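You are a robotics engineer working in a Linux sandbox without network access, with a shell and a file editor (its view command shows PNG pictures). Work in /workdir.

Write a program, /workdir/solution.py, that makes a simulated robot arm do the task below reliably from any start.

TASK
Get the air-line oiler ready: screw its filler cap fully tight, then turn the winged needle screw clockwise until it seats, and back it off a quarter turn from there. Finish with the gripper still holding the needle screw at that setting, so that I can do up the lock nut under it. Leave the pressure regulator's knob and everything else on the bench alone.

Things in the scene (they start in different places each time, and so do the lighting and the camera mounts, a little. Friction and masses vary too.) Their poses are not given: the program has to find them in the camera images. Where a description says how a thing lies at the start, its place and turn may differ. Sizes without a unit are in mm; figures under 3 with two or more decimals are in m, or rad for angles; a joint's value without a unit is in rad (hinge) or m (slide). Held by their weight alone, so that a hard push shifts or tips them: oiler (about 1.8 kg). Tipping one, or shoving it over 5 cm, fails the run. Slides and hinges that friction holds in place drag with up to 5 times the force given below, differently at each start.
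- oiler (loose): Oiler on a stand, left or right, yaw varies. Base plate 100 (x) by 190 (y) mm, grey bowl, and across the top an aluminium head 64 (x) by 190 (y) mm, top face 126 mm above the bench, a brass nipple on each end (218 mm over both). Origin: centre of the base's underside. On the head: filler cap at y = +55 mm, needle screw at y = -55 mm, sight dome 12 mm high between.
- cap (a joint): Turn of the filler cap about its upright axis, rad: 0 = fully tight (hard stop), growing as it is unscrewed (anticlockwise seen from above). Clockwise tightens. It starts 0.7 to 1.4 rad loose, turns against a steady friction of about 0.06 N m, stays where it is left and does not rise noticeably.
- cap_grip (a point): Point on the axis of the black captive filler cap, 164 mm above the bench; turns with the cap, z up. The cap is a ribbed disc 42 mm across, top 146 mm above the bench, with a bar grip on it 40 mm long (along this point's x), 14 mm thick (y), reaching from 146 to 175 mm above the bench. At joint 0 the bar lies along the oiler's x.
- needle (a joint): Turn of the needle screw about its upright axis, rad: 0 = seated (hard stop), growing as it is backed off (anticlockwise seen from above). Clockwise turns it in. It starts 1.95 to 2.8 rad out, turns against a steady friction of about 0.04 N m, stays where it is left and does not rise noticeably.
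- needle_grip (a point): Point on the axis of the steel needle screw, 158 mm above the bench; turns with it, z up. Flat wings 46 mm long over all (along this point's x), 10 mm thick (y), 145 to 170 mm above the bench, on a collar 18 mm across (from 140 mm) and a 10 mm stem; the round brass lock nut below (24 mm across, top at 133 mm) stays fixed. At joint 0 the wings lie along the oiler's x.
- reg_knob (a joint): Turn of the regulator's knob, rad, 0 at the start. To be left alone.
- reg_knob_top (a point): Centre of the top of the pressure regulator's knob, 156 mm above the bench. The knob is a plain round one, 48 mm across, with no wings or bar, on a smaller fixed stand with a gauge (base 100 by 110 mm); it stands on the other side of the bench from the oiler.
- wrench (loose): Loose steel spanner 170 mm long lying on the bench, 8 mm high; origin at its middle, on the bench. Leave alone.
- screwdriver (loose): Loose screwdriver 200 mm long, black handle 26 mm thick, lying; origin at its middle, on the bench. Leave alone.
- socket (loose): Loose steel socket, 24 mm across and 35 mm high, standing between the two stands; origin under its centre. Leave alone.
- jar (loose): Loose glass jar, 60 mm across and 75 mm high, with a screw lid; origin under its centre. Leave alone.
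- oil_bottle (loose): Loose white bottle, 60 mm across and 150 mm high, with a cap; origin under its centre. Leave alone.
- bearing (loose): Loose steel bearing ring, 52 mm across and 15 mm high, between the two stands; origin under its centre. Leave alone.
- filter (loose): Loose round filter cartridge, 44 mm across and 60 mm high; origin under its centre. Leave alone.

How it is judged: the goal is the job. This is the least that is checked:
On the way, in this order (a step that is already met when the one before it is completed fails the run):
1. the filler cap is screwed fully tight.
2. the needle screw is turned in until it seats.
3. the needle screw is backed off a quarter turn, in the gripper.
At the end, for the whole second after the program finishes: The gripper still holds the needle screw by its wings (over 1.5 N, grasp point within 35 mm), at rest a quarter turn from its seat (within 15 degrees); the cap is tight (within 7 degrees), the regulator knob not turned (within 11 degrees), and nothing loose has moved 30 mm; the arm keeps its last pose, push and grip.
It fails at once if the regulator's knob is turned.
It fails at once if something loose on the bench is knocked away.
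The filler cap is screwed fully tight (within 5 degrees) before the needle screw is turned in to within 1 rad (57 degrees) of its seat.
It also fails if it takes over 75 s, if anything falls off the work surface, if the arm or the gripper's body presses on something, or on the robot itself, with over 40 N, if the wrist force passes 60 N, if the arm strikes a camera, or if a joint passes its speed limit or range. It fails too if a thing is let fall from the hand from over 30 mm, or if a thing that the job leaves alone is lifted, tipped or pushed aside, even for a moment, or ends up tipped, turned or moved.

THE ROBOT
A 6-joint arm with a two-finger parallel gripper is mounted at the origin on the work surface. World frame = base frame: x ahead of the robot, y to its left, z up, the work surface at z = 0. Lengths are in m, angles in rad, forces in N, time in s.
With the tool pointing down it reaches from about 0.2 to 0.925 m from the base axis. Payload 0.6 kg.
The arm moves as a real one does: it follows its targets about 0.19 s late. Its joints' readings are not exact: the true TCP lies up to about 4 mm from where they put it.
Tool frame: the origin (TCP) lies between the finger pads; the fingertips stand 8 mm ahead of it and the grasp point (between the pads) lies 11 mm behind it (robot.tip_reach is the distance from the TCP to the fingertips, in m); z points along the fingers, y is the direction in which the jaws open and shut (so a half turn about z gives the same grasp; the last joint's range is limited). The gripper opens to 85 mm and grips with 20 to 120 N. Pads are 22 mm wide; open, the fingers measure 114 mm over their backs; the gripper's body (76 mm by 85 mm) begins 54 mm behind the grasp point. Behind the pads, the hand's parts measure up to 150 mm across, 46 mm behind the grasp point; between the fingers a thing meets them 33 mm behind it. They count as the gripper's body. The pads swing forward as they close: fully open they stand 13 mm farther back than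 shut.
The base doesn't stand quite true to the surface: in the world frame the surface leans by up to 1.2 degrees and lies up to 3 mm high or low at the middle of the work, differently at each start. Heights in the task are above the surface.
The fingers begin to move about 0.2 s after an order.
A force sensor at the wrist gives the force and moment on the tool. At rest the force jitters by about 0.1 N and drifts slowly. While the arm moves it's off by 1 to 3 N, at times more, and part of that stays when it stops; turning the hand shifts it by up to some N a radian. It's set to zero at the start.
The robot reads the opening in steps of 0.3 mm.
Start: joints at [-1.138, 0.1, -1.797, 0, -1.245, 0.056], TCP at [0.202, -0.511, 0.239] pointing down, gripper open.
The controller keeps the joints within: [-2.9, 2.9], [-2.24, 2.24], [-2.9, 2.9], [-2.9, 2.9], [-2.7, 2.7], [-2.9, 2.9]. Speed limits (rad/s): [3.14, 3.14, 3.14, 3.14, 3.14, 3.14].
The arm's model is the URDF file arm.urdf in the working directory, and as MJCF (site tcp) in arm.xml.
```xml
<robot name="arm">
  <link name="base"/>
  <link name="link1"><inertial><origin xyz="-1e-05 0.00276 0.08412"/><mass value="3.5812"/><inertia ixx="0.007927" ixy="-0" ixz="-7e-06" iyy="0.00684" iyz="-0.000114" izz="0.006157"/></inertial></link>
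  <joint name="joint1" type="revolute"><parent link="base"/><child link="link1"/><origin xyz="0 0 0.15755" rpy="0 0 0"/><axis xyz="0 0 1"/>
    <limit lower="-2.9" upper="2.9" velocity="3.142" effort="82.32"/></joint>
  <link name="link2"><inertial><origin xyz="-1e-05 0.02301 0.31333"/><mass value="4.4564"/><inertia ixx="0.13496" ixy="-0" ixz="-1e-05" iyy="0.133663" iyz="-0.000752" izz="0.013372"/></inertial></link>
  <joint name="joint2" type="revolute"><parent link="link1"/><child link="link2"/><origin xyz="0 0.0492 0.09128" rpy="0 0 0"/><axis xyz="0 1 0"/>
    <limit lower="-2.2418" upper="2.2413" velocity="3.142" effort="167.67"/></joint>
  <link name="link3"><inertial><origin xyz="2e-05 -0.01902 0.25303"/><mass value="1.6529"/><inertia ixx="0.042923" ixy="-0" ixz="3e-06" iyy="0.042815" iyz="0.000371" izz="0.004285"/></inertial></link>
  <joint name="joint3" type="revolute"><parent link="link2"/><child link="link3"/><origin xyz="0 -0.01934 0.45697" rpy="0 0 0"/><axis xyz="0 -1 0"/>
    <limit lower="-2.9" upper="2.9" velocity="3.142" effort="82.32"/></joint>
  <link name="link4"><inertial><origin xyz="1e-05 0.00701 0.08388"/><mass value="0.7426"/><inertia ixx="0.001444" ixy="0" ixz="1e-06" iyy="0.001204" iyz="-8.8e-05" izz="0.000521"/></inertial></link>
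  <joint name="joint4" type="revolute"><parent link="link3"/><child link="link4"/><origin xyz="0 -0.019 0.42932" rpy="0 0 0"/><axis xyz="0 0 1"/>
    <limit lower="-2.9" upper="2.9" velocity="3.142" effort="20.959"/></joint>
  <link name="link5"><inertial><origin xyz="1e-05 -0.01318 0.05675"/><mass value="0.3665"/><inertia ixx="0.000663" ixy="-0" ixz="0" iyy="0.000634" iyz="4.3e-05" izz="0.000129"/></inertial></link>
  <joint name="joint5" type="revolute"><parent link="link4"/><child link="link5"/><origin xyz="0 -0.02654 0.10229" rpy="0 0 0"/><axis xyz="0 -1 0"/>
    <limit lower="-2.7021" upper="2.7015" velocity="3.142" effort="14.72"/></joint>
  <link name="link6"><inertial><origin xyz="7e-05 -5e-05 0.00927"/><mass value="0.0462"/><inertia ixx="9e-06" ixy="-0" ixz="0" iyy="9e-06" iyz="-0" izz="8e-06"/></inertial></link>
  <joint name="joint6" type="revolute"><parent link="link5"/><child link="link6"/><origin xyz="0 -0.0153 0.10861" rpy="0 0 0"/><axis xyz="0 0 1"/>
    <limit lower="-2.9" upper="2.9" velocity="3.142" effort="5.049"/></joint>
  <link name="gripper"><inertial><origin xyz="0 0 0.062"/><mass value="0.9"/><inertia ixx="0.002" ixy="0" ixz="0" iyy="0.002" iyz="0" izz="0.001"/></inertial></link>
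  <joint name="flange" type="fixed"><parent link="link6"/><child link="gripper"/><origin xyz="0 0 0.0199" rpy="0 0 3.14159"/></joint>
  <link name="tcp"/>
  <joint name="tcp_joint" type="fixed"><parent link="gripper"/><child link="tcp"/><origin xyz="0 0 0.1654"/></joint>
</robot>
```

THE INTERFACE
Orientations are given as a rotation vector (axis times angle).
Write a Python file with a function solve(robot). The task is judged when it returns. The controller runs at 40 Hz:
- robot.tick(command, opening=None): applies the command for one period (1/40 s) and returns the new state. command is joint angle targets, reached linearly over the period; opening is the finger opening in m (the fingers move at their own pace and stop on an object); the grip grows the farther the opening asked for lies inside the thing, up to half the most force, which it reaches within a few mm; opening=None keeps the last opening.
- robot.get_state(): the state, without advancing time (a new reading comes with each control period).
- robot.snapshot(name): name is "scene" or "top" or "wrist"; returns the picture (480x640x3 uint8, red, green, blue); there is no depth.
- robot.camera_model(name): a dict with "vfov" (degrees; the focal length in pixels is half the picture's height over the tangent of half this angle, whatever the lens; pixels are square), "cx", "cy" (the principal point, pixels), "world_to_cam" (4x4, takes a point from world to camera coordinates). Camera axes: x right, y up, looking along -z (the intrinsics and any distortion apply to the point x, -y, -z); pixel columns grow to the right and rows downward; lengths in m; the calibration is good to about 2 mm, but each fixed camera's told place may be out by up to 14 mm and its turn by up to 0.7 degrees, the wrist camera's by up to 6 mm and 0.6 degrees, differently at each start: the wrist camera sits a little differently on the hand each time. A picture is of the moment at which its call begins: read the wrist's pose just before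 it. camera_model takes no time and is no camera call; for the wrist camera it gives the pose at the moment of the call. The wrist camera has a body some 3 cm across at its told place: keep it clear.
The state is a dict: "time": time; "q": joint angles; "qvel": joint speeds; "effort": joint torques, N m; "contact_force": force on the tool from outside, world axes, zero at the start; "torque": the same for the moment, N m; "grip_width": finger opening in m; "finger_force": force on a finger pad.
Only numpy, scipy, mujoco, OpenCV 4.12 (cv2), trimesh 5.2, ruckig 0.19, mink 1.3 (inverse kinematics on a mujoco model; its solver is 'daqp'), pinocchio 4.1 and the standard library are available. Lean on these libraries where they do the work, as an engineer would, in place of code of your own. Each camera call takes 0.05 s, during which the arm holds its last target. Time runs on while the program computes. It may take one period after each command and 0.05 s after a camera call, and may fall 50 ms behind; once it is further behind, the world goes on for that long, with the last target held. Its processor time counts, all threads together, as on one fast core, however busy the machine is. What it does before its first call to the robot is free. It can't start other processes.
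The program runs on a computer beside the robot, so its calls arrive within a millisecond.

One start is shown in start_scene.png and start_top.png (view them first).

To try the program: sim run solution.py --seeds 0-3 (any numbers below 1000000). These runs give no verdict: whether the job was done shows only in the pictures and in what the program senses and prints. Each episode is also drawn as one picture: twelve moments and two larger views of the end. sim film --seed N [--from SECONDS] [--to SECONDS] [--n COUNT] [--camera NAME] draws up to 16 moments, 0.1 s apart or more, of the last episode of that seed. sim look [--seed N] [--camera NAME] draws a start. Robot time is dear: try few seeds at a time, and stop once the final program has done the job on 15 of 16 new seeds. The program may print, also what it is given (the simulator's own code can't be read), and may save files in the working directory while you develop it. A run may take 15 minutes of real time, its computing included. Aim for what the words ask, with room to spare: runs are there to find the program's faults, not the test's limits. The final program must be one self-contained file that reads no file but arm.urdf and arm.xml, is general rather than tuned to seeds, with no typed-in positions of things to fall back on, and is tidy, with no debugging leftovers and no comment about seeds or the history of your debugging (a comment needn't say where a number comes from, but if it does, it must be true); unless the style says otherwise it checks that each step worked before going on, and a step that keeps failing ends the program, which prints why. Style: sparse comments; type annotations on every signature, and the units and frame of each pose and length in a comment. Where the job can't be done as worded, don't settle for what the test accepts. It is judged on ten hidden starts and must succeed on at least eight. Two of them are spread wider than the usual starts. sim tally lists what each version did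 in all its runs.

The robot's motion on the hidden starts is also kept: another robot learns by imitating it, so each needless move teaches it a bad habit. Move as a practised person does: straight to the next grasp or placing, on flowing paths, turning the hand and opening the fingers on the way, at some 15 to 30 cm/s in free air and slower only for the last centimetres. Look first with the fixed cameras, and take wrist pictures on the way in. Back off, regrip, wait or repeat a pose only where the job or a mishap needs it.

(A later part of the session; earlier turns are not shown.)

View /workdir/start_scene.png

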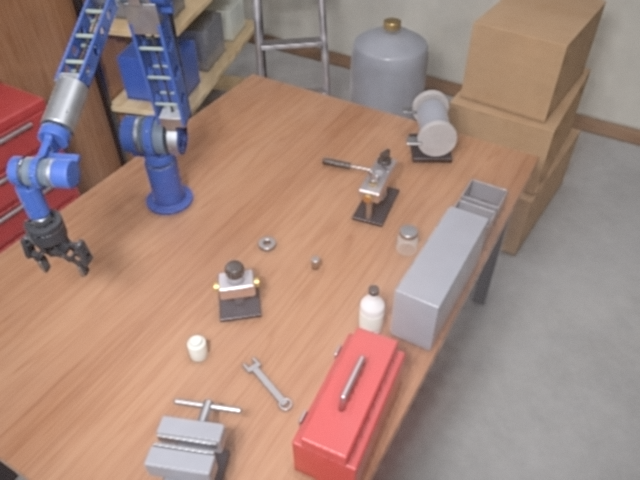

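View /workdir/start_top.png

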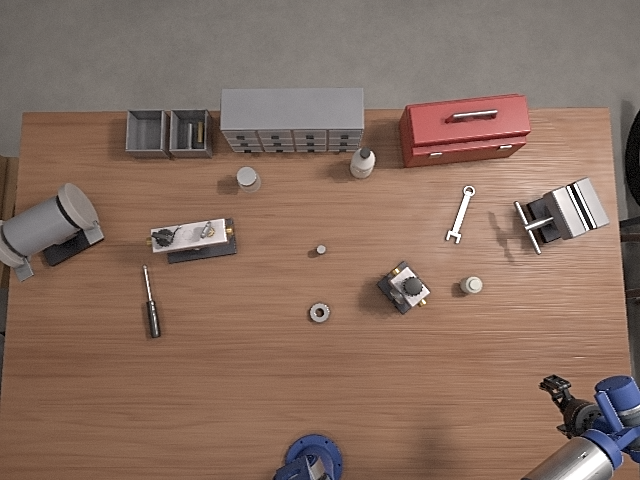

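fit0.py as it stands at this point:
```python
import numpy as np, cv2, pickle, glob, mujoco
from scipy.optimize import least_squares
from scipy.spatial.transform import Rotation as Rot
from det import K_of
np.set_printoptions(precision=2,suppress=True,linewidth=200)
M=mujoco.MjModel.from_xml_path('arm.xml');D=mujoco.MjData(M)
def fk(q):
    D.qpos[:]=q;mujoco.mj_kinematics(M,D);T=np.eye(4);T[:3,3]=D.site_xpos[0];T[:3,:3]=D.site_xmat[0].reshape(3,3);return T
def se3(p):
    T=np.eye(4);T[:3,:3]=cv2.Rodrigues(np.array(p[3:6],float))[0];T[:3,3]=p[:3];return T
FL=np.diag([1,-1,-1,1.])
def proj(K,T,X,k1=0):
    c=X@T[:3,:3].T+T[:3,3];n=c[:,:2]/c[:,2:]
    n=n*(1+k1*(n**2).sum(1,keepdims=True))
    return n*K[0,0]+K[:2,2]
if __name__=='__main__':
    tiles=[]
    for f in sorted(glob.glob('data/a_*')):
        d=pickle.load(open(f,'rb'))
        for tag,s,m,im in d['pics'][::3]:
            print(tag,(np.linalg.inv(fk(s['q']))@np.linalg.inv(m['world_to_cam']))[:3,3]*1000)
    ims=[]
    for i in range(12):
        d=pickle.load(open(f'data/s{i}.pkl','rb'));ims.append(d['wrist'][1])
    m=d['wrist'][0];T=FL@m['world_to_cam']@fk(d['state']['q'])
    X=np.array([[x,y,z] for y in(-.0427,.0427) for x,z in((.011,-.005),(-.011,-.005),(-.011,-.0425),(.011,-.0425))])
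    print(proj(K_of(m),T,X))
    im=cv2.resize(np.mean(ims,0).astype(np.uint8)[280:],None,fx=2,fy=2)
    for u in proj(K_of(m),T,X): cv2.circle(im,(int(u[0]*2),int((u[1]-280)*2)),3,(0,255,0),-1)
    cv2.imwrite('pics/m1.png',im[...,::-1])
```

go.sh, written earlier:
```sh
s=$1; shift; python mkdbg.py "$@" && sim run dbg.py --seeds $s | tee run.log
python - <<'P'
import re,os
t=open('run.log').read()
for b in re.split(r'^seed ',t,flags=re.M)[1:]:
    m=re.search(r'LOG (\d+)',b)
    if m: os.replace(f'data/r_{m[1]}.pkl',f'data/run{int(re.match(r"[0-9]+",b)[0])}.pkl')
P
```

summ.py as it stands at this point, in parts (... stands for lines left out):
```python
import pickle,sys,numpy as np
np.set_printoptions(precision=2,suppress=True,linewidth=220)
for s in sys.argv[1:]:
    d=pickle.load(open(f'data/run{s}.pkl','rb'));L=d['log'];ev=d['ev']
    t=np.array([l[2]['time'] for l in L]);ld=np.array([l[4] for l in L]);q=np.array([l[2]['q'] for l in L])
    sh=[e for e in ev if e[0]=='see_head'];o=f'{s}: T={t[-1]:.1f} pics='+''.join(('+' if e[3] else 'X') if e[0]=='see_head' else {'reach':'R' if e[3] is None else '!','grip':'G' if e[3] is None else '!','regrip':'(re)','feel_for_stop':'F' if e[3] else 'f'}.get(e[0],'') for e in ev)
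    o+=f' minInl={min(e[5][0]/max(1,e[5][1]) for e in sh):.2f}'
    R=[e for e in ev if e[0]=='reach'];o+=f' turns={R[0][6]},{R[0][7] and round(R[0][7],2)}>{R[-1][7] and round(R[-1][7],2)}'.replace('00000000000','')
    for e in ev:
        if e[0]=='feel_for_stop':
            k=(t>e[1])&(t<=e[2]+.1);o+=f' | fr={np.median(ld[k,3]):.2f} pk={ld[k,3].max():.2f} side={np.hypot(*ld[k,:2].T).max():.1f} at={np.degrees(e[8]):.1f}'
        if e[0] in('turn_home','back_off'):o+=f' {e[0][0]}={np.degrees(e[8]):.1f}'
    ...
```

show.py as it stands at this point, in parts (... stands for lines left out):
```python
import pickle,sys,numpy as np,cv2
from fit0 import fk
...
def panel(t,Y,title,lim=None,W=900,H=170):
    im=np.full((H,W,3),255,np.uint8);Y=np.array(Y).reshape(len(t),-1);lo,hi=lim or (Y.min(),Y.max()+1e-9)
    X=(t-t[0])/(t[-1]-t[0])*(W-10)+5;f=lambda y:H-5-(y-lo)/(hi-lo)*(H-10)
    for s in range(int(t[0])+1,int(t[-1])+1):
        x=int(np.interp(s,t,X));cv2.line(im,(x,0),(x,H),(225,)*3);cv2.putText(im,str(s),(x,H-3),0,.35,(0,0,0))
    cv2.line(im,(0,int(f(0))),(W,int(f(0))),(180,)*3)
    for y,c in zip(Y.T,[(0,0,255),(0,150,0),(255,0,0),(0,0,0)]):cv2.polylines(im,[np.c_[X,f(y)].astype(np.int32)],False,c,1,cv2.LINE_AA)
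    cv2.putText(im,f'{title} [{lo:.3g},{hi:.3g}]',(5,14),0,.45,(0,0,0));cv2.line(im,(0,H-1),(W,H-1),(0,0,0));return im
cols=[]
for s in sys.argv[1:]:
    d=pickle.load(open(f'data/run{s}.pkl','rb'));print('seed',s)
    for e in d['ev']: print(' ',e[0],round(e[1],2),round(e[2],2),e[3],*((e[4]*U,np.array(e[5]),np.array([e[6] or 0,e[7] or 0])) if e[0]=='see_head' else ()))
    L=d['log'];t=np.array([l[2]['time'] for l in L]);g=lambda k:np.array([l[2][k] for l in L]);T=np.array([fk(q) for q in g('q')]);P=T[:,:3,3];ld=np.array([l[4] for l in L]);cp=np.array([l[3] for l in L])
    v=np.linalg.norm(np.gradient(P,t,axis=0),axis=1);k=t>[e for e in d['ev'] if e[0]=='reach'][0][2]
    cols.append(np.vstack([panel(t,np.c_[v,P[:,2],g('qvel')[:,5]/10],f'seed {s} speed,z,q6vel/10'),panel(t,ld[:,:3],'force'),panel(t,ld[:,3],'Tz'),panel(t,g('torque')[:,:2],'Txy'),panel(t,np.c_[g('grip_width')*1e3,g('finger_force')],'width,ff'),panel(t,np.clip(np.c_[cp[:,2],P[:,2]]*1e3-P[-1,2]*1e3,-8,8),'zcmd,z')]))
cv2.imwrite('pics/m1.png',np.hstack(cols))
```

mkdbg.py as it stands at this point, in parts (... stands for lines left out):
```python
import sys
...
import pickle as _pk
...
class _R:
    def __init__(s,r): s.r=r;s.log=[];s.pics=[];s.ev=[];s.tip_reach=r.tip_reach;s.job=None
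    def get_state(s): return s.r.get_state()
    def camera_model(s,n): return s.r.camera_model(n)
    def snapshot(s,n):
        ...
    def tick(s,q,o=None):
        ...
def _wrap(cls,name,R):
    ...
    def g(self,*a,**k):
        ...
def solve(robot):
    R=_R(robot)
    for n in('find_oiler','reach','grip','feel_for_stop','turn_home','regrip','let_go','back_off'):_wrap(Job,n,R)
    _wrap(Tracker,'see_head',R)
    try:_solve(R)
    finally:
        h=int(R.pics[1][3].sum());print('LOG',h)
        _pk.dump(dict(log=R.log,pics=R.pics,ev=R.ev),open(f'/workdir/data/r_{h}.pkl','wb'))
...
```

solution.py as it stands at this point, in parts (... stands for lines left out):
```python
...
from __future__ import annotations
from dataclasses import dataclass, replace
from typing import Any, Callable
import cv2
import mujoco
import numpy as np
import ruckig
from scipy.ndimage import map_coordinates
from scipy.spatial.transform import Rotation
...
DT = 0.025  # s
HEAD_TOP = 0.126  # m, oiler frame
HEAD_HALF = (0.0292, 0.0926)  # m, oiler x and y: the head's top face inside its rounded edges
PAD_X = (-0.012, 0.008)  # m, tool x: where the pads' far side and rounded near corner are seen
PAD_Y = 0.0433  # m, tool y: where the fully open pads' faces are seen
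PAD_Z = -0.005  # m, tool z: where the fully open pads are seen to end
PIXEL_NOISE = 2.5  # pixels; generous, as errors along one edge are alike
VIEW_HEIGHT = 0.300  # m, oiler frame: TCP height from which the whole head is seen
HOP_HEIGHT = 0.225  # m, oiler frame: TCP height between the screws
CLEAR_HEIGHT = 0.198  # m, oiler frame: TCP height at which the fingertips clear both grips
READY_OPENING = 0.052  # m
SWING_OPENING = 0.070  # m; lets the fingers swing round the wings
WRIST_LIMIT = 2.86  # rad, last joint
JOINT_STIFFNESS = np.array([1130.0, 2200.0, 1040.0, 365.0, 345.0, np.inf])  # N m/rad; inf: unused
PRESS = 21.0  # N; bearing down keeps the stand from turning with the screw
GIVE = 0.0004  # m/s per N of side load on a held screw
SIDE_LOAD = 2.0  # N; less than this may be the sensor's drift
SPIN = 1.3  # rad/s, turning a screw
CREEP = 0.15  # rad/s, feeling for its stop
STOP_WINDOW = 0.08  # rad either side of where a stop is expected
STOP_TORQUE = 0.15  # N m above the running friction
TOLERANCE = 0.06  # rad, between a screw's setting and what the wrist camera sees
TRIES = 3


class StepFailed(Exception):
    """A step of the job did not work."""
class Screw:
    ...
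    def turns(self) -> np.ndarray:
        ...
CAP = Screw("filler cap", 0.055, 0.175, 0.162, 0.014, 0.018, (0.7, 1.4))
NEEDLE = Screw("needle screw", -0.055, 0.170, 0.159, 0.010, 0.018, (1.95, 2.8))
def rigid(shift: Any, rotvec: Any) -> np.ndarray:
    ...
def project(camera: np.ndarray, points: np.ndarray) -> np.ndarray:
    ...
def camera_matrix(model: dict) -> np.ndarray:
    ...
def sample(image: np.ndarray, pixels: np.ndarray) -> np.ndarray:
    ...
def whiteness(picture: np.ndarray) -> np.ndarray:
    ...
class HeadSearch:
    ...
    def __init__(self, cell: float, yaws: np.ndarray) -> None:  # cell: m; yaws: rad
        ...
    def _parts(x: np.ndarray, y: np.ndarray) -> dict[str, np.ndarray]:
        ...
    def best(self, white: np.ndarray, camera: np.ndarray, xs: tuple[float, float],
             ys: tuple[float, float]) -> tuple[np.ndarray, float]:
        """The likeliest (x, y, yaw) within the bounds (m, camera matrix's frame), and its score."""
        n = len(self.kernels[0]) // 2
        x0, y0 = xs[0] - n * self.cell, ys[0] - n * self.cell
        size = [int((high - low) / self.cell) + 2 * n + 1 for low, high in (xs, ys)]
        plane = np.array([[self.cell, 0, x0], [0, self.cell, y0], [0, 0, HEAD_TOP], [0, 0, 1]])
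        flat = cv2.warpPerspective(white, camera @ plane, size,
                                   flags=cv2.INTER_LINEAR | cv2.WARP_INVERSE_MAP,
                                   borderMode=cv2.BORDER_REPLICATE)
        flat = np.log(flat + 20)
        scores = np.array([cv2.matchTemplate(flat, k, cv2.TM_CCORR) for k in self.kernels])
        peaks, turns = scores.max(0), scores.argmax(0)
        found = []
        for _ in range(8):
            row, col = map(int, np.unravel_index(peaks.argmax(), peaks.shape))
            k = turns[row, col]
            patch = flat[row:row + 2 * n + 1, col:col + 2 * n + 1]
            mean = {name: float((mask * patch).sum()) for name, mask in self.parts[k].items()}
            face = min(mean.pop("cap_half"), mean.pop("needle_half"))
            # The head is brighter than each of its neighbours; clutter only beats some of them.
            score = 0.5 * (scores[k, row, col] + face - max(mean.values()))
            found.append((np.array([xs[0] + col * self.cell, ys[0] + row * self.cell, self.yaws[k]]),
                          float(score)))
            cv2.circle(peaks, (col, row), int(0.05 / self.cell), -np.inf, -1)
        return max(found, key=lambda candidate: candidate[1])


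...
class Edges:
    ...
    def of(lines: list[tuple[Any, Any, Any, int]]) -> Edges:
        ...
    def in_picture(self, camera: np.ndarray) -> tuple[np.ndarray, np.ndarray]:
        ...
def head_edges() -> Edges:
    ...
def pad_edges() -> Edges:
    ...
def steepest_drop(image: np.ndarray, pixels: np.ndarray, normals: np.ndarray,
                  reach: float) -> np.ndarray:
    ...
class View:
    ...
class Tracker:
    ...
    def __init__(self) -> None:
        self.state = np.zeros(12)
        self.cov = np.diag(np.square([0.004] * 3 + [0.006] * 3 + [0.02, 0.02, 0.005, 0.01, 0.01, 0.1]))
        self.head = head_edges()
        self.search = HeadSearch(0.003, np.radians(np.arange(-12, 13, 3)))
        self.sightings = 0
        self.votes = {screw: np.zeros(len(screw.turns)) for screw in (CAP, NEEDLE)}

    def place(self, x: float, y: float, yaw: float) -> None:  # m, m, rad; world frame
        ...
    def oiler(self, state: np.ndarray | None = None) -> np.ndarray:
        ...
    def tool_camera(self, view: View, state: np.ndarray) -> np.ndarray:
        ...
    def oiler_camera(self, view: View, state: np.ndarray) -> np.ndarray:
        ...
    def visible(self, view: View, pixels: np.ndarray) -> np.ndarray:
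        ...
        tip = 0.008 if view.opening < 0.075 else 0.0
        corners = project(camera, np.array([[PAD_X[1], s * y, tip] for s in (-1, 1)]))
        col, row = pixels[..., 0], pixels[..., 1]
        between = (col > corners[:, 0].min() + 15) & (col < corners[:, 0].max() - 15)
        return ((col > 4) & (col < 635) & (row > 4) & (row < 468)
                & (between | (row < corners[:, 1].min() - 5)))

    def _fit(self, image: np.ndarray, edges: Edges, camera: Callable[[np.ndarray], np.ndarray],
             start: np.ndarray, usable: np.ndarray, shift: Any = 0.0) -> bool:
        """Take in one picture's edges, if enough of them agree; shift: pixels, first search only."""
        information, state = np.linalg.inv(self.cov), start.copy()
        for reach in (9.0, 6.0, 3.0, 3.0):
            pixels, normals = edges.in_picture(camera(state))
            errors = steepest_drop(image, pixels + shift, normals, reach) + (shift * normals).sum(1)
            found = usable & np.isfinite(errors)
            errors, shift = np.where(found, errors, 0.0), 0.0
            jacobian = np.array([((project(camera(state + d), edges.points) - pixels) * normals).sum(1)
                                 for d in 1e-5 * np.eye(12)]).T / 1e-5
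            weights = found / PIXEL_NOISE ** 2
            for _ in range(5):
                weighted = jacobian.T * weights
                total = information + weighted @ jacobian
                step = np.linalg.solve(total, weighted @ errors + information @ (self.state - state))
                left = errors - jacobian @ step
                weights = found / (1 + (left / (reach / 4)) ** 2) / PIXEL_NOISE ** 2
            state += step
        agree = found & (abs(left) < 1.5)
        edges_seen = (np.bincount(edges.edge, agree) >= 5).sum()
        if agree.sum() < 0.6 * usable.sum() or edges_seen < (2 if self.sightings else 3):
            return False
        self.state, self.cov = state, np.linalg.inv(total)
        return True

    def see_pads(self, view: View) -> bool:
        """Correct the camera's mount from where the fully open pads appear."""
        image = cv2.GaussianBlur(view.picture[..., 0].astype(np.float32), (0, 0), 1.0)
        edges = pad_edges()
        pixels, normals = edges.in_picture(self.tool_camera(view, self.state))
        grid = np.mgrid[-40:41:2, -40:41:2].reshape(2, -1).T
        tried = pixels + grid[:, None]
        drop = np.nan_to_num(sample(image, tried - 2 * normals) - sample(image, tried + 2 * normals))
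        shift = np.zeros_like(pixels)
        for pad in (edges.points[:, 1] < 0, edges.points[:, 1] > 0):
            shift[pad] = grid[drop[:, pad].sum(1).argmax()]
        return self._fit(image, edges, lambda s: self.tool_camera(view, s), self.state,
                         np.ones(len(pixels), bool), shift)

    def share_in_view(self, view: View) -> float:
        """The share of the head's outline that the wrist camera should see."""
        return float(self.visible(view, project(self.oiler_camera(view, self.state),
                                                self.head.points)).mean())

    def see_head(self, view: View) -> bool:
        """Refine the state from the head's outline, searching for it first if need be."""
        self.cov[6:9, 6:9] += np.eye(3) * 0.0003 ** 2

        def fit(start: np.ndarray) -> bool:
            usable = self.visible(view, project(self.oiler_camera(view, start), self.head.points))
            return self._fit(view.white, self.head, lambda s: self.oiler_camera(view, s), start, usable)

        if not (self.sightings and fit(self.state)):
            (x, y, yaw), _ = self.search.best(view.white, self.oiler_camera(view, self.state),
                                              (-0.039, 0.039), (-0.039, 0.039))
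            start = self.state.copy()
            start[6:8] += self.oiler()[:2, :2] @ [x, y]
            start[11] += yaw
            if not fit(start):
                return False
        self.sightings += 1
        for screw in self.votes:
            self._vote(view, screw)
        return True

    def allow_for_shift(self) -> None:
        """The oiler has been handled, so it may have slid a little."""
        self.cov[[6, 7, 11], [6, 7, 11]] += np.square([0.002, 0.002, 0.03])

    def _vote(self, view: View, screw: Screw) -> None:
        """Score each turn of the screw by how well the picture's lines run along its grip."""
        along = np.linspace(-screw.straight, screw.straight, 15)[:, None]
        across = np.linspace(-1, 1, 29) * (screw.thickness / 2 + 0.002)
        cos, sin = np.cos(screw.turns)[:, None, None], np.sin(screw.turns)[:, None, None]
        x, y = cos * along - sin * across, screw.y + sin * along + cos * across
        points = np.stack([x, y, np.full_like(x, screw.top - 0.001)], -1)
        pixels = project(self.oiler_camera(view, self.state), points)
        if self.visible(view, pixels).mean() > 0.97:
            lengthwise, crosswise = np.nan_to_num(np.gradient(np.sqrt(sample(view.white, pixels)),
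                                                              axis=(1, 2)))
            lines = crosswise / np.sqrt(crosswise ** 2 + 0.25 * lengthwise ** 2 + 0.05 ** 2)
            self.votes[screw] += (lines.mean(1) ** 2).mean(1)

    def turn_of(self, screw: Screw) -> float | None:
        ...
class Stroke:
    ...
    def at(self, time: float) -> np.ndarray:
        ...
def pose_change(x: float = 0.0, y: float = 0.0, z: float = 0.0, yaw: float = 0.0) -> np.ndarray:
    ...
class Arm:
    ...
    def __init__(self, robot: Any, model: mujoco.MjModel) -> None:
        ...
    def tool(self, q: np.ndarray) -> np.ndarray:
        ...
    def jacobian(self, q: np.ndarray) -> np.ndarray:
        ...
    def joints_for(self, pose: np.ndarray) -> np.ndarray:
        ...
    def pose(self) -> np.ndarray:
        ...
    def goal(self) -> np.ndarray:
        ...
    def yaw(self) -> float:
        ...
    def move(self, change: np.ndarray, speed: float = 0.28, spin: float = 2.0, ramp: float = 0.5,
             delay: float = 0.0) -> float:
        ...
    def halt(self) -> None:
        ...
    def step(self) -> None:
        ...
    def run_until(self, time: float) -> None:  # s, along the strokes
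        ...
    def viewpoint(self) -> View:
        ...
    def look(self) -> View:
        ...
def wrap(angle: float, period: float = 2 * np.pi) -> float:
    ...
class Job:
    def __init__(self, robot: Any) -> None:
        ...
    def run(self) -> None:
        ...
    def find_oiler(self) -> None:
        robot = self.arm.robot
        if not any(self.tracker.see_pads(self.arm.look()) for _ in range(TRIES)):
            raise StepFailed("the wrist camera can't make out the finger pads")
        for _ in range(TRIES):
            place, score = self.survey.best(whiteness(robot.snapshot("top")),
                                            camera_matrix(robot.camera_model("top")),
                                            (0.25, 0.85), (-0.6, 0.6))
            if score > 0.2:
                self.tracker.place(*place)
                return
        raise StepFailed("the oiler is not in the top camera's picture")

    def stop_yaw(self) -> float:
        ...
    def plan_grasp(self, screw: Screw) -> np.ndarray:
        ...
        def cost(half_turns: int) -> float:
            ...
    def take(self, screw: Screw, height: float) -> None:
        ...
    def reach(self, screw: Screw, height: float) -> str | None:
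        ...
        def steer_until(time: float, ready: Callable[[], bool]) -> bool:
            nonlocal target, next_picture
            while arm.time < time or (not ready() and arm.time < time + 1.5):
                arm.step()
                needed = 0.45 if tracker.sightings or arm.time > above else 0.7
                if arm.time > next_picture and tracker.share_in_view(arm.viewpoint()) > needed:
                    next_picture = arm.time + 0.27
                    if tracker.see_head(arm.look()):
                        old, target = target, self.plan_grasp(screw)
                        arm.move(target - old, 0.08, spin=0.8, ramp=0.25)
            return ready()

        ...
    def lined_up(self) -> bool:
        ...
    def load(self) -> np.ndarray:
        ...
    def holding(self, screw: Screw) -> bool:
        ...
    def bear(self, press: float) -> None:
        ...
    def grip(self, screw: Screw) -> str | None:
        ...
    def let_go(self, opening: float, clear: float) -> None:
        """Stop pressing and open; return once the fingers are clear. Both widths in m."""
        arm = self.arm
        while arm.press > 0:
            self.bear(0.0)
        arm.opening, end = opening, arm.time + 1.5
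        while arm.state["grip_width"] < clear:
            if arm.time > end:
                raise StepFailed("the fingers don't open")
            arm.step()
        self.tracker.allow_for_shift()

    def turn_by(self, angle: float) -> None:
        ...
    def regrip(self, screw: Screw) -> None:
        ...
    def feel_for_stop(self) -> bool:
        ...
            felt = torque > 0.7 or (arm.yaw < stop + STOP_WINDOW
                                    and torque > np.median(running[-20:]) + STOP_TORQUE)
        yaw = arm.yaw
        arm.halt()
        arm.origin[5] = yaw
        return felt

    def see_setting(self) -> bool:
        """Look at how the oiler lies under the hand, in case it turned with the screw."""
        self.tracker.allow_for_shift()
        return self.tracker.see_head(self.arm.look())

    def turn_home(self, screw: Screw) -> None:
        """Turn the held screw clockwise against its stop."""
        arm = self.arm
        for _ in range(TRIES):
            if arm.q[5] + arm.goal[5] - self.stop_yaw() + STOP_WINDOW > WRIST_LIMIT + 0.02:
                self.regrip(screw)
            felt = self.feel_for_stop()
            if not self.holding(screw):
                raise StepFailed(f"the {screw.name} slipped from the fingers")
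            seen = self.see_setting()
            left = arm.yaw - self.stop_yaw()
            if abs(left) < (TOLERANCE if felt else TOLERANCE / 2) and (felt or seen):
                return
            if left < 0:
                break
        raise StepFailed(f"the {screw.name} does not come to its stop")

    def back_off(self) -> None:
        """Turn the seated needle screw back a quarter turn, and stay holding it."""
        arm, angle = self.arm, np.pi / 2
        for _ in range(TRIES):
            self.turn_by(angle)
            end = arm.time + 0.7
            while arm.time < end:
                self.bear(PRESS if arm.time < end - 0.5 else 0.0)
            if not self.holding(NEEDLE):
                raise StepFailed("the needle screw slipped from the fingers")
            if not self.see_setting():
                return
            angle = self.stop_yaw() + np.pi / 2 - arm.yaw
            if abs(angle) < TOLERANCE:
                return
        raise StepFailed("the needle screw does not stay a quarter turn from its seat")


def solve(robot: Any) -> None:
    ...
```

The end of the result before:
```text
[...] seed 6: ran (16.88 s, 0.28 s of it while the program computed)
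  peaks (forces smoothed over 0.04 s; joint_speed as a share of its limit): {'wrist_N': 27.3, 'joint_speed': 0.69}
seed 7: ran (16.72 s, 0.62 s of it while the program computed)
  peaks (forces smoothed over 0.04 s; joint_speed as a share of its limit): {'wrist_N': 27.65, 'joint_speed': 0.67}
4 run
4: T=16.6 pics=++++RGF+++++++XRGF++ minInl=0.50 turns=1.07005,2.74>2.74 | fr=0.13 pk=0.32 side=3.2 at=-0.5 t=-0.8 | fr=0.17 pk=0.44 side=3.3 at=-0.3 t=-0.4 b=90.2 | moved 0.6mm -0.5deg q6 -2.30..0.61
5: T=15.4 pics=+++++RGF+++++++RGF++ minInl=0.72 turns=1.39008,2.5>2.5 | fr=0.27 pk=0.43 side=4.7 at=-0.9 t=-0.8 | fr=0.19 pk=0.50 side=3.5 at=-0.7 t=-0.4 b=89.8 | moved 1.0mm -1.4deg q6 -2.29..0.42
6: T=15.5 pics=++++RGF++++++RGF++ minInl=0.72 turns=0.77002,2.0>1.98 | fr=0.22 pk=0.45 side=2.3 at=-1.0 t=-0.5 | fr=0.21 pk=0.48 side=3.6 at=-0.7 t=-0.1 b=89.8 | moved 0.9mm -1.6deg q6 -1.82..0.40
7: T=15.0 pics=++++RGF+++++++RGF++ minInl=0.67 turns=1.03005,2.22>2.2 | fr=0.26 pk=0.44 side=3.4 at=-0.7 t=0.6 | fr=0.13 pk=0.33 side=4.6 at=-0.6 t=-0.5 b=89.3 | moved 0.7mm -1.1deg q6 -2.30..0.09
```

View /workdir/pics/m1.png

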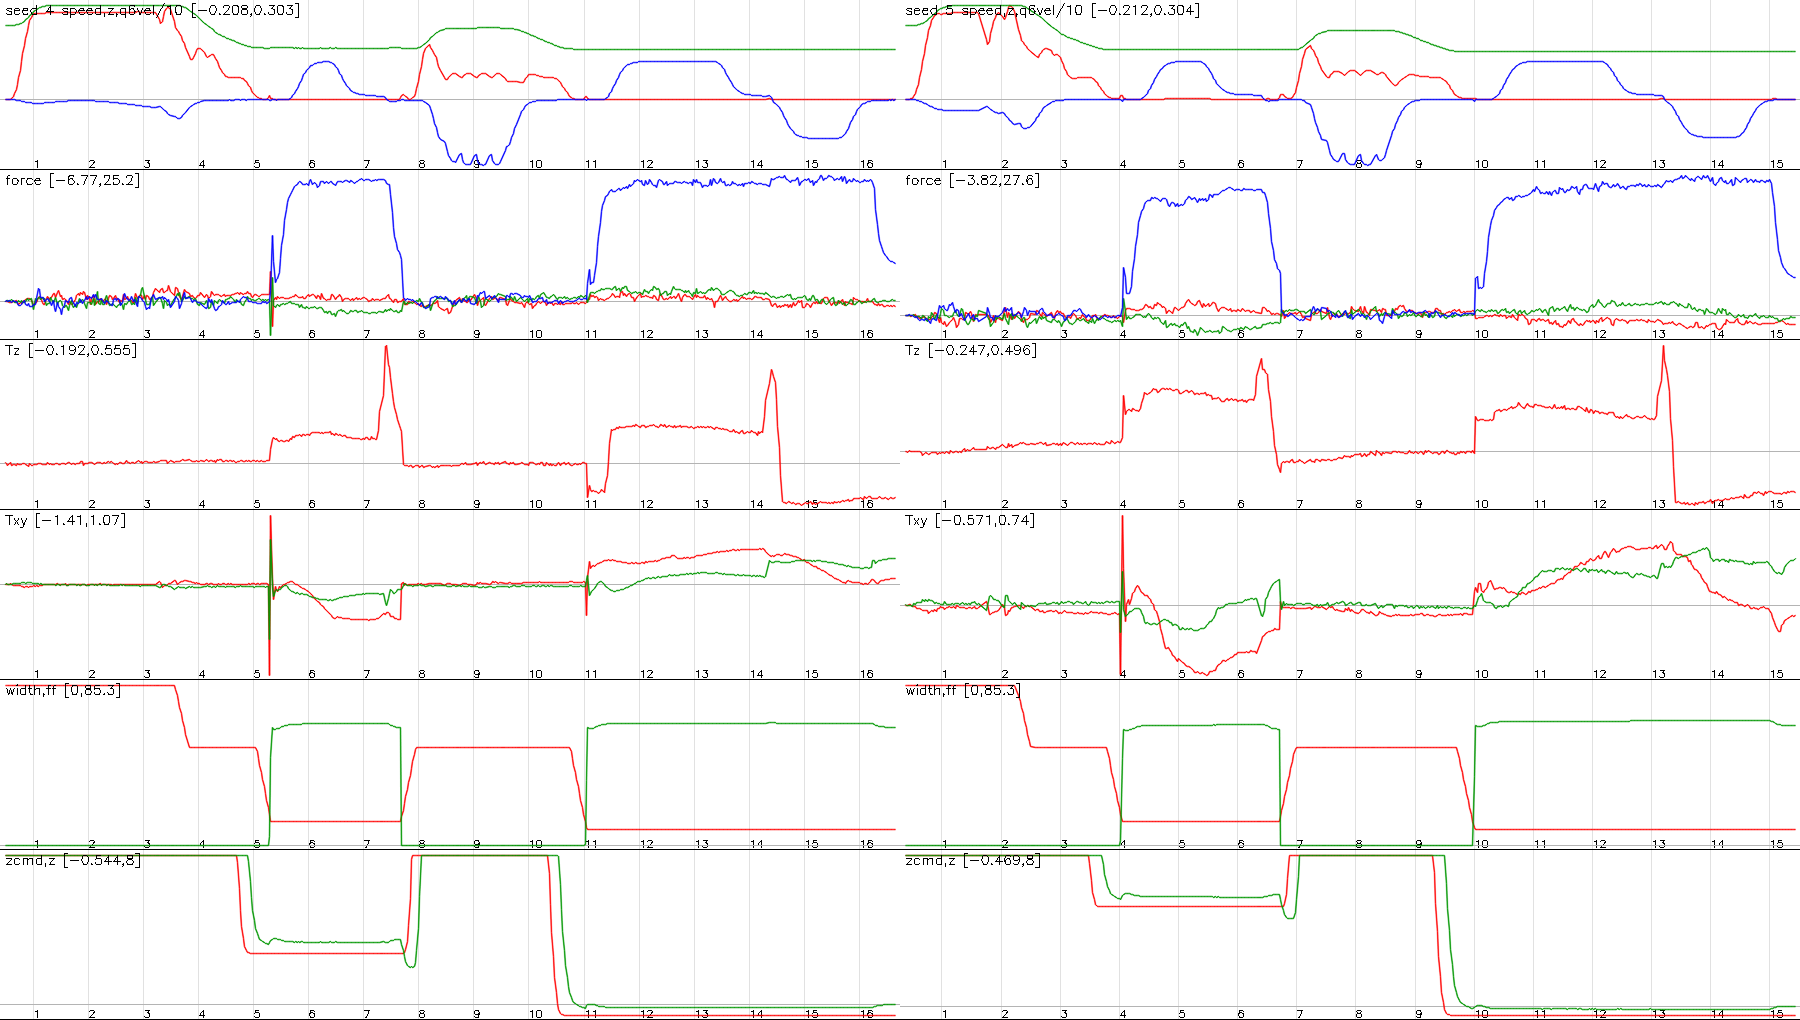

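```bash
cd /workdir; python - <<'E'
a=open('solution.py').read()
i=a.index('    def _fit(');j=a.index('        for reach in (9.0')
a=a[:i]+'''    def _fit(self, image: np.ndarray, edges: Edges, camera: Callable[[np.ndarray], np.ndarray],
             start: np.ndarray, cov: np.ndarray, usable: np.ndarray, least: int, shift: Any = 0.0) -> bool:
        """Take in a picture if the least number of edges agree; shift: pixels, for the first round."""
        information, state = np.linalg.inv(cov), start.copy()
'''+a[j:]
a=a.replace('edges_seen < (2 if self.sightings else 3)','edges_seen < least')
a=a.replace('''self.tool_camera(view, s), self.state,
                         np.ones(len(pixels), bool), shift)''','''self.tool_camera(view, s), self.state, self.cov,
                         np.ones(len(pixels), bool), 4, shift)''')
i=a.index('    def see_head(');j=a.index('    def _vote(')
a=a[:i]+'''    def _fit_head(self, view: View, start: np.ndarray, cov: np.ndarray, least: int) -> bool:
        usable = self.visible(view, project(self.oiler_camera(view, start), self.head.points))
        return self._fit(view.white, self.head, lambda s: self.oiler_camera(view, s), start, cov,
                         usable, least)

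    def see_head(self, view: View) -> bool:
        """Refine the state from the head's outline, searching for it first if need be."""
        if not (self.sightings and self._fit_head(view, self.state, self.loosened(0.0003, 0.001), 2)):
            (x, y, yaw), _ = self.search.best(view.white, self.oiler_camera(view, self.state),
                                              (-0.04, 0.04), (-0.04, 0.04), 2)
            start = self.state.copy()
            start[6:8] += self.oiler()[:2, :2] @ [x, y]
            start[11] += yaw
            if not self._fit_head(view, start, self.loosened(0.02, 0.1), 3):
                return False
        self.sightings += 1
        for screw in self.votes:
            self._vote(view, screw)
        return True

    def see_swivel(self, view: View, screw: Screw) -> bool:
        """Find how far the oiler has turned along with the screw that the hand is holding."""
        lever = -screw.y * self.oiler()[:2, 1]
        for angle in (0.0, -0.04, 0.04, -0.08, 0.08, -0.12, -0.16, -0.2):
            start = self.state.copy()
            start[6:8] += angle * np.array([-lever[1], lever[0]])
            start[11] += angle
            if self._fit_head(view, start, self.loosened(0.002, 0.03), 2):
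                return True
        return False

    def loosened(self, slide: float, swivel: float) -> np.ndarray:
        """The covariance if the oiler may have slid (m) and swivelled (rad) on the bench."""
        return self.cov + np.diag(np.square([0] * 6 + [slide, slide, 0.0003, 0, 0, swivel]))

'''+a[j:]
a=a.replace('        self.tracker.allow_for_shift()\n\n    def turn_by','        self.tracker.cov = self.tracker.loosened(0.002, 0.03)\n\n    def turn_by')
i=a.index('    def see_setting(');j=a.index('    def turn_home(')
a=a[:i]+a[j:]
a=a.replace('''            seen = self.see_setting()
            left = arm.yaw - self.stop_yaw()
            if abs(left) < (TOLERANCE if felt else TOLERANCE / 2) and (felt or seen):
                return
            if left < 0:
                break
''','''            seen = self.tracker.see_swivel(arm.look(), screw)
            if not (felt or seen):
                break
            if arm.yaw - self.stop_yaw() < (TOLERANCE if felt else TOLERANCE / 2):
                return
''')
a=a.replace('''            if not self.see_setting():
                return
''','''            self.tracker.see_swivel(arm.look(), NEEDLE)
''')
a=a.replace('''             ys: tuple[float, float]) -> tuple[np.ndarray, float]:
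        """The likeliest (x, y, yaw) within the bounds (m, camera matrix's frame), and its score."""''','''             ys: tuple[float, float], candidates: int) -> tuple[np.ndarray, float]:
        """The likeliest (x, y, yaw) within the bounds (m, camera matrix's frame), and its score."""''').replace('for _ in range(8):\n            row','for _ in range(candidates):\n            row').replace('(0.25, 0.85), (-0.6, 0.6))','(0.25, 0.85), (-0.6, 0.6), 8)')
a=a.replace('HeadSearch(0.003, np.radians(np.arange(-12, 13, 3)))','HeadSearch(0.004, np.radians(np.arange(-9, 10, 3)))')
a=a.replace('next_picture = arm.time + 0.27','next_picture = arm.time + (0.27 if tracker.sightings < 4 else 0.45)')
a=a.replace('STOP_TORQUE = 0.15','STOP_TORQUE = 0.12')
a=a.replace("[0.004] * 3 + [0.006] * 3 + [0.02, 0.02, 0.005, 0.01, 0.01, 0.1]","[0.004] * 3 + [0.006] * 3 + [0.01, 0.01, 0.005, 0.01, 0.01, 0.05]")
open('solution.py','w').write(a)
E
sed -i "s/    _wrap(Tracker,'see_head',R)/    _wrap(Tracker,'see_head',R);_wrap(Tracker,'see_swivel',R)/" mkdbg.py
sed -i "s/if e\[0\]=='see_head' else {/if e[0] in('see_head','see_swivel') else {/" summ.py; sed -i "s/if e\[0\]=='see_head' else ())/if e[0][:3]=='see' else ())/" show.py
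cat > replay.py <<'E'
import sys,pickle,time,numpy as np
src=open('solution.py').read().replace('        if agree.sum() <','        self.dbg = (agree.sum(), usable.sum(), edges_seen);self.last=(pixels,agree,usable,errors,normals)\n        if agree.sum() <')
exec(src)
from fit0 import fk
np.set_printoptions(precision=2,suppress=True,linewidth=200)
U=np.array([1e3]*3+[57.3]*3+[1e3]*3+[57.3]*3)
def mk(s,m,im):
    T=fk(s['q']);return View(camera_matrix(m)@T,T,s['grip_width'],im,whiteness(im))
S=HeadSearch(0.006, np.radians(np.arange(-180, 180, 9)));tiles=[]
for s in sys.argv[1:]:
    d=pickle.load(open(f'data/run{s}.pkl','rb'));P=d['pics'];tr=Tracker();t=time.process_time()
    tr.see_pads(mk(*P[0][1:]));t1=time.process_time();tr.place(*S.best(whiteness(P[1][3]),camera_matrix(P[1][2]),(.25,.85),(-.6,.6),8)[0]);print(s,'pads',round(t1-t,3),'top',round(time.process_time()-t1,3))
    for p in P[2:]:
        t=time.process_time();v=mk(*p[1:])
        if v.opening<.02: ok=tr.see_swivel(v,CAP if v.opening>.012 else NEEDLE);tr.cov=tr.loosened(.002,.03)
        else: ok=tr.see_head(v)
        print('  ',ok,np.array(tr.dbg),round(time.process_time()-t,3),tr.state*U)
        if tr.dbg[0]<.7*tr.dbg[1]:
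            im=v.picture.copy();px,ag,us,e,n=tr.last
            for a,b,c in zip(px,ag,us):
                if c:cv2.circle(im,tuple(np.round(a).astype(int)),1,(0,255,0) if b else (255,0,0),-1)
            tiles.append(im)
tiles=tiles[:6]
while len(tiles)%3 or not tiles:tiles.append(np.zeros((480,640,3),np.uint8))
cv2.imwrite('pics/m1.png',np.vstack([np.hstack(tiles[r:r+3]) for r in range(0,len(tiles),3)])[...,::-1])
E
python replay.py 2 3 4 7
```

View /workdir/pics/m1.png

```text
2 pads 0.035 top 0.028
   True [72 75  4] 0.048 [  6.12  -1.06  -0.64   0.06   0.07  -0.14 412.15 223.87   3.74   0.04  -0.06 -18.92]
   True [85 88  4] 0.03 [  6.25  -0.32  -0.72   0.24   0.05   0.05 412.82 224.59   4.01   0.07  -0.06 -19.1 ]
   True [75 78  4] 0.035 [  6.37  -0.27  -0.67   0.22   0.01   0.1  412.82 224.3    3.75   0.31  -0.17 -19.32]
   True [64 69  4] 0.026 [  6.31  -0.28  -0.74   0.2    0.05   0.12 413.15 224.27   3.56   0.4   -0.25 -19.43]
   True [27 31  2] 0.019 [  6.4   -0.31  -0.64   0.19   0.     0.13 412.73 222.96   3.5    0.36  -0.23 -19.41]
   True [43 48  2] 0.023 [  6.39  -0.32  -0.65   0.18   0.01   0.13 411.89 223.58   3.49   0.34  -0.23 -19.76]
   True [57 65  3] 0.024 [  6.38  -0.38  -0.65   0.16   0.01   0.12 411.88 223.58   3.18   0.37  -0.21 -19.58]
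   True [63 68  3] 0.023 [  6.41  -0.41  -0.62   0.14  -0.01   0.13 411.74 223.55   2.97   0.34  -0.22 -19.48]
   True [81 86  4] 0.026 [  6.52  -0.3   -0.51   0.17  -0.06   0.15 411.49 223.65   2.62   0.42  -0.21 -19.47]
   True [66 74  4] 0.025 [  6.54  -0.22  -0.46   0.19  -0.08   0.17 411.3  223.7    2.46   0.39  -0.25 -19.47]
   True [30 34  2] 0.023 [  6.52  -0.23  -0.45   0.18  -0.08   0.17 412.01 223.68   2.43   0.39  -0.25 -19.23]
   True [34 34  2] 0.017 [  6.52  -0.24  -0.45   0.18  -0.08   0.17 411.88 223.73   2.45   0.38  -0.25 -19.72]
3 pads 0.025 top 0.021
   True [55 57  3] 0.041 [   1.26   -0.38    2.06   -0.12    0.08    0.15  501.86 -275.5    -4.71    0.03   -0.01    7.37]
   True [78 83  4] 0.031 [   1.1    -0.63    1.98   -0.22    0.15    0.13  502.25 -276.09   -5.      0.13    0.      7.36]
   True [64 67  3] 0.028 [   1.16   -0.67    2.01   -0.25    0.14    0.15  502.34 -276.49   -5.21    0.22   -0.01    7.34]
   True [19 30  2] 0.02 [   1.2    -0.69    2.06   -0.26    0.11    0.15  502.96 -277.67   -5.37    0.15   -0.01    5.94]
   True [42 48  2] 0.029 [   1.19   -0.69    2.05   -0.26    0.12    0.15  501.71 -277.65   -5.42    0.14   -0.03    6.64]
   True [65 77  4] 0.027 [   1.08   -0.91    1.98   -0.32    0.17    0.1   501.9  -277.45   -5.4     0.21   -0.07    6.66]
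   True [27 29  2] 0.017 [   1.08   -0.91    1.95   -0.31    0.18    0.09  502.42 -277.01   -5.35    0.22   -0.08    6.24]
   True [26 28  2] 0.018 [   1.08   -0.93    1.96   -0.32    0.17    0.09  503.7  -276.6    -5.25    0.18   -0.06    5.78]
4 pads 0.029 top 0.044
   True [58 64  3] 0.045 [  0.95  -0.22  -4.96  -0.11  -0.03   0.21 648.72  86.46   1.98  -0.05   0.02 -19.03]
   True [72 88  4] 0.031 [  0.7    0.31  -5.27  -0.01   0.13   0.39 649.7   86.16   2.13   0.02   0.08 -19.43]
   True [55 72  4] 0.021 [  0.37   0.33  -5.54  -0.04   0.31   0.44 650.47  85.98   2.74   0.18   0.09 -19.61]
   True [51 63  3] 0.025 [  0.26   0.2   -5.6   -0.1    0.36   0.44 650.89  85.66   3.11   0.29   0.09 -19.72]
   True [30 30  2] 0.016 [  0.27   0.09  -5.53  -0.15   0.35   0.44 651.53  84.12   2.94   0.25   0.13 -19.39]
   True [39 43  2] 0.024 [  0.26   0.1   -5.53  -0.14   0.35   0.44 651.48  84.27   3.03   0.27   0.15 -19.55]
   True [56 61  3] 0.021 [  0.15  -0.02  -5.56  -0.18   0.39   0.43 651.45  84.45   3.18   0.27   0.22 -19.52]
   True [49 61  3] 0.024 [  0.22  -0.11  -5.37  -0.24   0.33   0.45 651.13  84.68   3.19   0.21   0.34 -19.5 ]
   True [69 73  4] 0.024 [  0.47  -0.07  -5.04  -0.27   0.19   0.5  650.51  84.9    3.06   0.2    0.47 -19.55]
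   True [71 79  4] 0.029 [  0.57  -0.01  -4.9   -0.27   0.13   0.53 650.22  84.88   3.14   0.17   0.41 -19.58]
   True [54 75  3] 0.026 [  0.57   0.03  -4.86  -0.26   0.12   0.54 650.09  84.85   3.07   0.15   0.35 -19.59]
   False [47 82  3] 0.05 [  0.57   0.03  -4.86  -0.26   0.12   0.54 650.09  84.85   3.07   0.15   0.35 -19.59]
   True [34 34  2] 0.02 [  0.56   0.02  -4.86  -0.27   0.12   0.54 650.78  85.15   3.02   0.15   0.36 -19.56]
   True [32 32  2] 0.016 [  0.52   0.03  -4.88  -0.26   0.14   0.54 650.42  85.25   2.84   0.15   0.38 -20.22]
7 pads 0.035 top 0.021
   True [54 65  3] 0.041 [   1.76    1.38    1.27   -0.14    0.05    0.19  616.34 -190.33   -0.77   -0.01   -0.02  -13.74]
   True [69 88  4] 0.038 [   1.53    1.85    0.95   -0.05    0.21    0.34  617.03 -190.83   -1.48    0.23   -0.06  -13.9 ]
   True [56 67  3] 0.021 [   1.36    1.99    0.75   -0.05    0.32    0.43  617.71 -191.12   -1.17    0.55   -0.12  -14.02]
   True [54 61  3] 0.032 [   1.36    1.8     0.76   -0.14    0.33    0.44  618.02 -191.68   -0.88    0.71   -0.14  -14.07]
   True [20 30  2] 0.016 [   1.37    1.77    0.79   -0.16    0.32    0.44  618.54 -192.33   -0.98    0.66   -0.12  -15.34]
   True [37 44  2] 0.024 [   1.36    1.77    0.78   -0.16    0.32    0.44  617.   -192.05   -0.92    0.66   -0.11  -15.05]
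   True [50 62  3] 0.032 [   1.28    1.7     0.75   -0.18    0.35    0.43  616.97 -192.02   -0.83    0.7    -0.06  -15.05]
   True [58 64  3] 0.023 [   1.28    1.66    0.79   -0.2     0.35    0.43  616.98 -192.01   -0.57    0.76    0.    -15.08]
   True [67 77  3] 0.022 [   1.35    1.77    0.83   -0.15    0.31    0.44  617.04 -191.85   -0.49    0.85   -0.03  -15.07]
   True [58 65  3] 0.025 [   1.42    1.9     0.87   -0.11    0.28    0.46  616.95 -191.77   -0.45    0.96   -0.08  -15.11]
   True [54 68  3] 0.024 [   1.45    2.03    0.88   -0.06    0.27    0.47  616.95 -191.62   -0.21    1.03   -0.21  -15.14]
   True [29 34  2] 0.016 [   1.41    1.98    0.9    -0.08    0.27    0.46  619.12 -191.78   -0.33    1.02   -0.18  -15.26]
   True [32 32  2] 0.016 [   1.45    2.      0.94   -0.08    0.25    0.47  617.35 -191.34   -0.01    1.05   -0.2   -15.16]
```

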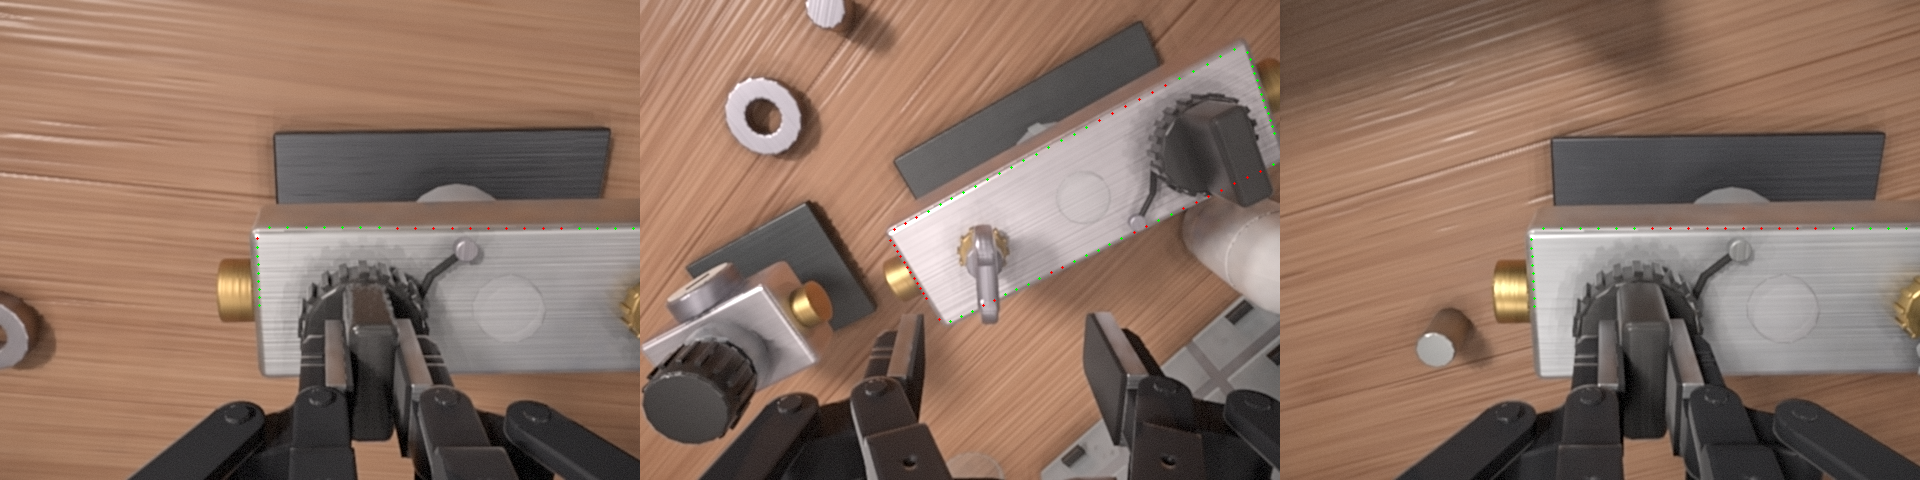

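```bash
cd /workdir; sed -i 's/agree = found & (abs(left) < 1.5)/agree = found \& (abs(left) < 2.0)/; s/agree.sum() < 0.6 \*/agree.sum() < 0.55 */' solution.py
F='grep -v -e drawn -e LOG -e printed'
bash go.sh 1 'PRESS = 21.0=>PRESS = 0.1' | $F; python summ.py 1
bash go.sh 4 'WRIST_LIMIT = 2.86=>WRIST_LIMIT = 2.1' | $F; python summ.py 4
bash go.sh 3 '        wrist = arm.joints_for(pose)[5]=>        pose[:2] += (0 if hasattr(self,"tried") else .029)*np.array([-np.sin(pose[5]),np.cos(pose[5])]); wrist = arm.joints_for(pose)[5]' '            height = VIEW_HEIGHT=>            height = VIEW_HEIGHT; self.tried=1; print(trouble)' | $F; python summ.py 3; python show.py 4 3 > /dev/null
```

View /workdir/pics/m1.png

```text
seed 1: ran (15.6 s, 0.07 s of it while the program computed)
  peaks (forces smoothed over 0.04 s; joint_speed as a share of its limit): {'wrist_N': 6.53, 'joint_speed': 0.4}
1 run
1: T=14.2 pics=++++RGf+++RGF++ minInl=0.88 turns=0.71002,2.56>2.58 | fr=0.27 pk=0.29 side=3.8 at=-4.5 t=-1.2 | fr=0.09 pk=0.38 side=4.3 at=-0.8 t=-0.7 b=90.2 | moved 4.5mm -4.6deg q6 -2.02..2.09
seed 4: ran (20.8 s)
  peaks (forces smoothed over 0.04 s; joint_speed as a share of its limit): {'wrist_N': 29.28, 'joint_speed': 0.6}
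1 run
4: T=19.4 pics=++++RGF+++RGG(re)F++ minInl=0.84 turns=1.07005,2.74>2.74 | fr=0.13 pk=0.32 side=3.4 at=-0.5 t=-0.8 | fr=0.16 pk=0.46 side=3.0 at=-0.6 t=-0.7 b=89.8 | moved 0.6mm -0.3deg q6 -1.12..2.68
seed 3: ran (16.82 s, 0.05 s of it while the program computed)
  peaks (forces smoothed over 0.04 s; joint_speed as a share of its limit): {'wrist_N': 29.03, 'joint_speed': 0.39}
    the fingers land on the filler cap
1 run
3: T=15.4 pics=+++!+++RGF+++RGF++ minInl=0.64 turns=0.77002,2.3>2.3 | fr=0.18 pk=0.31 side=3.4 at=-1.1 t=0.2 | fr=0.18 pk=0.54 side=3.8 at=0.8 t=0.3 b=90.3 | moved 1.8mm -1.2deg q6 -1.54..2.51
```

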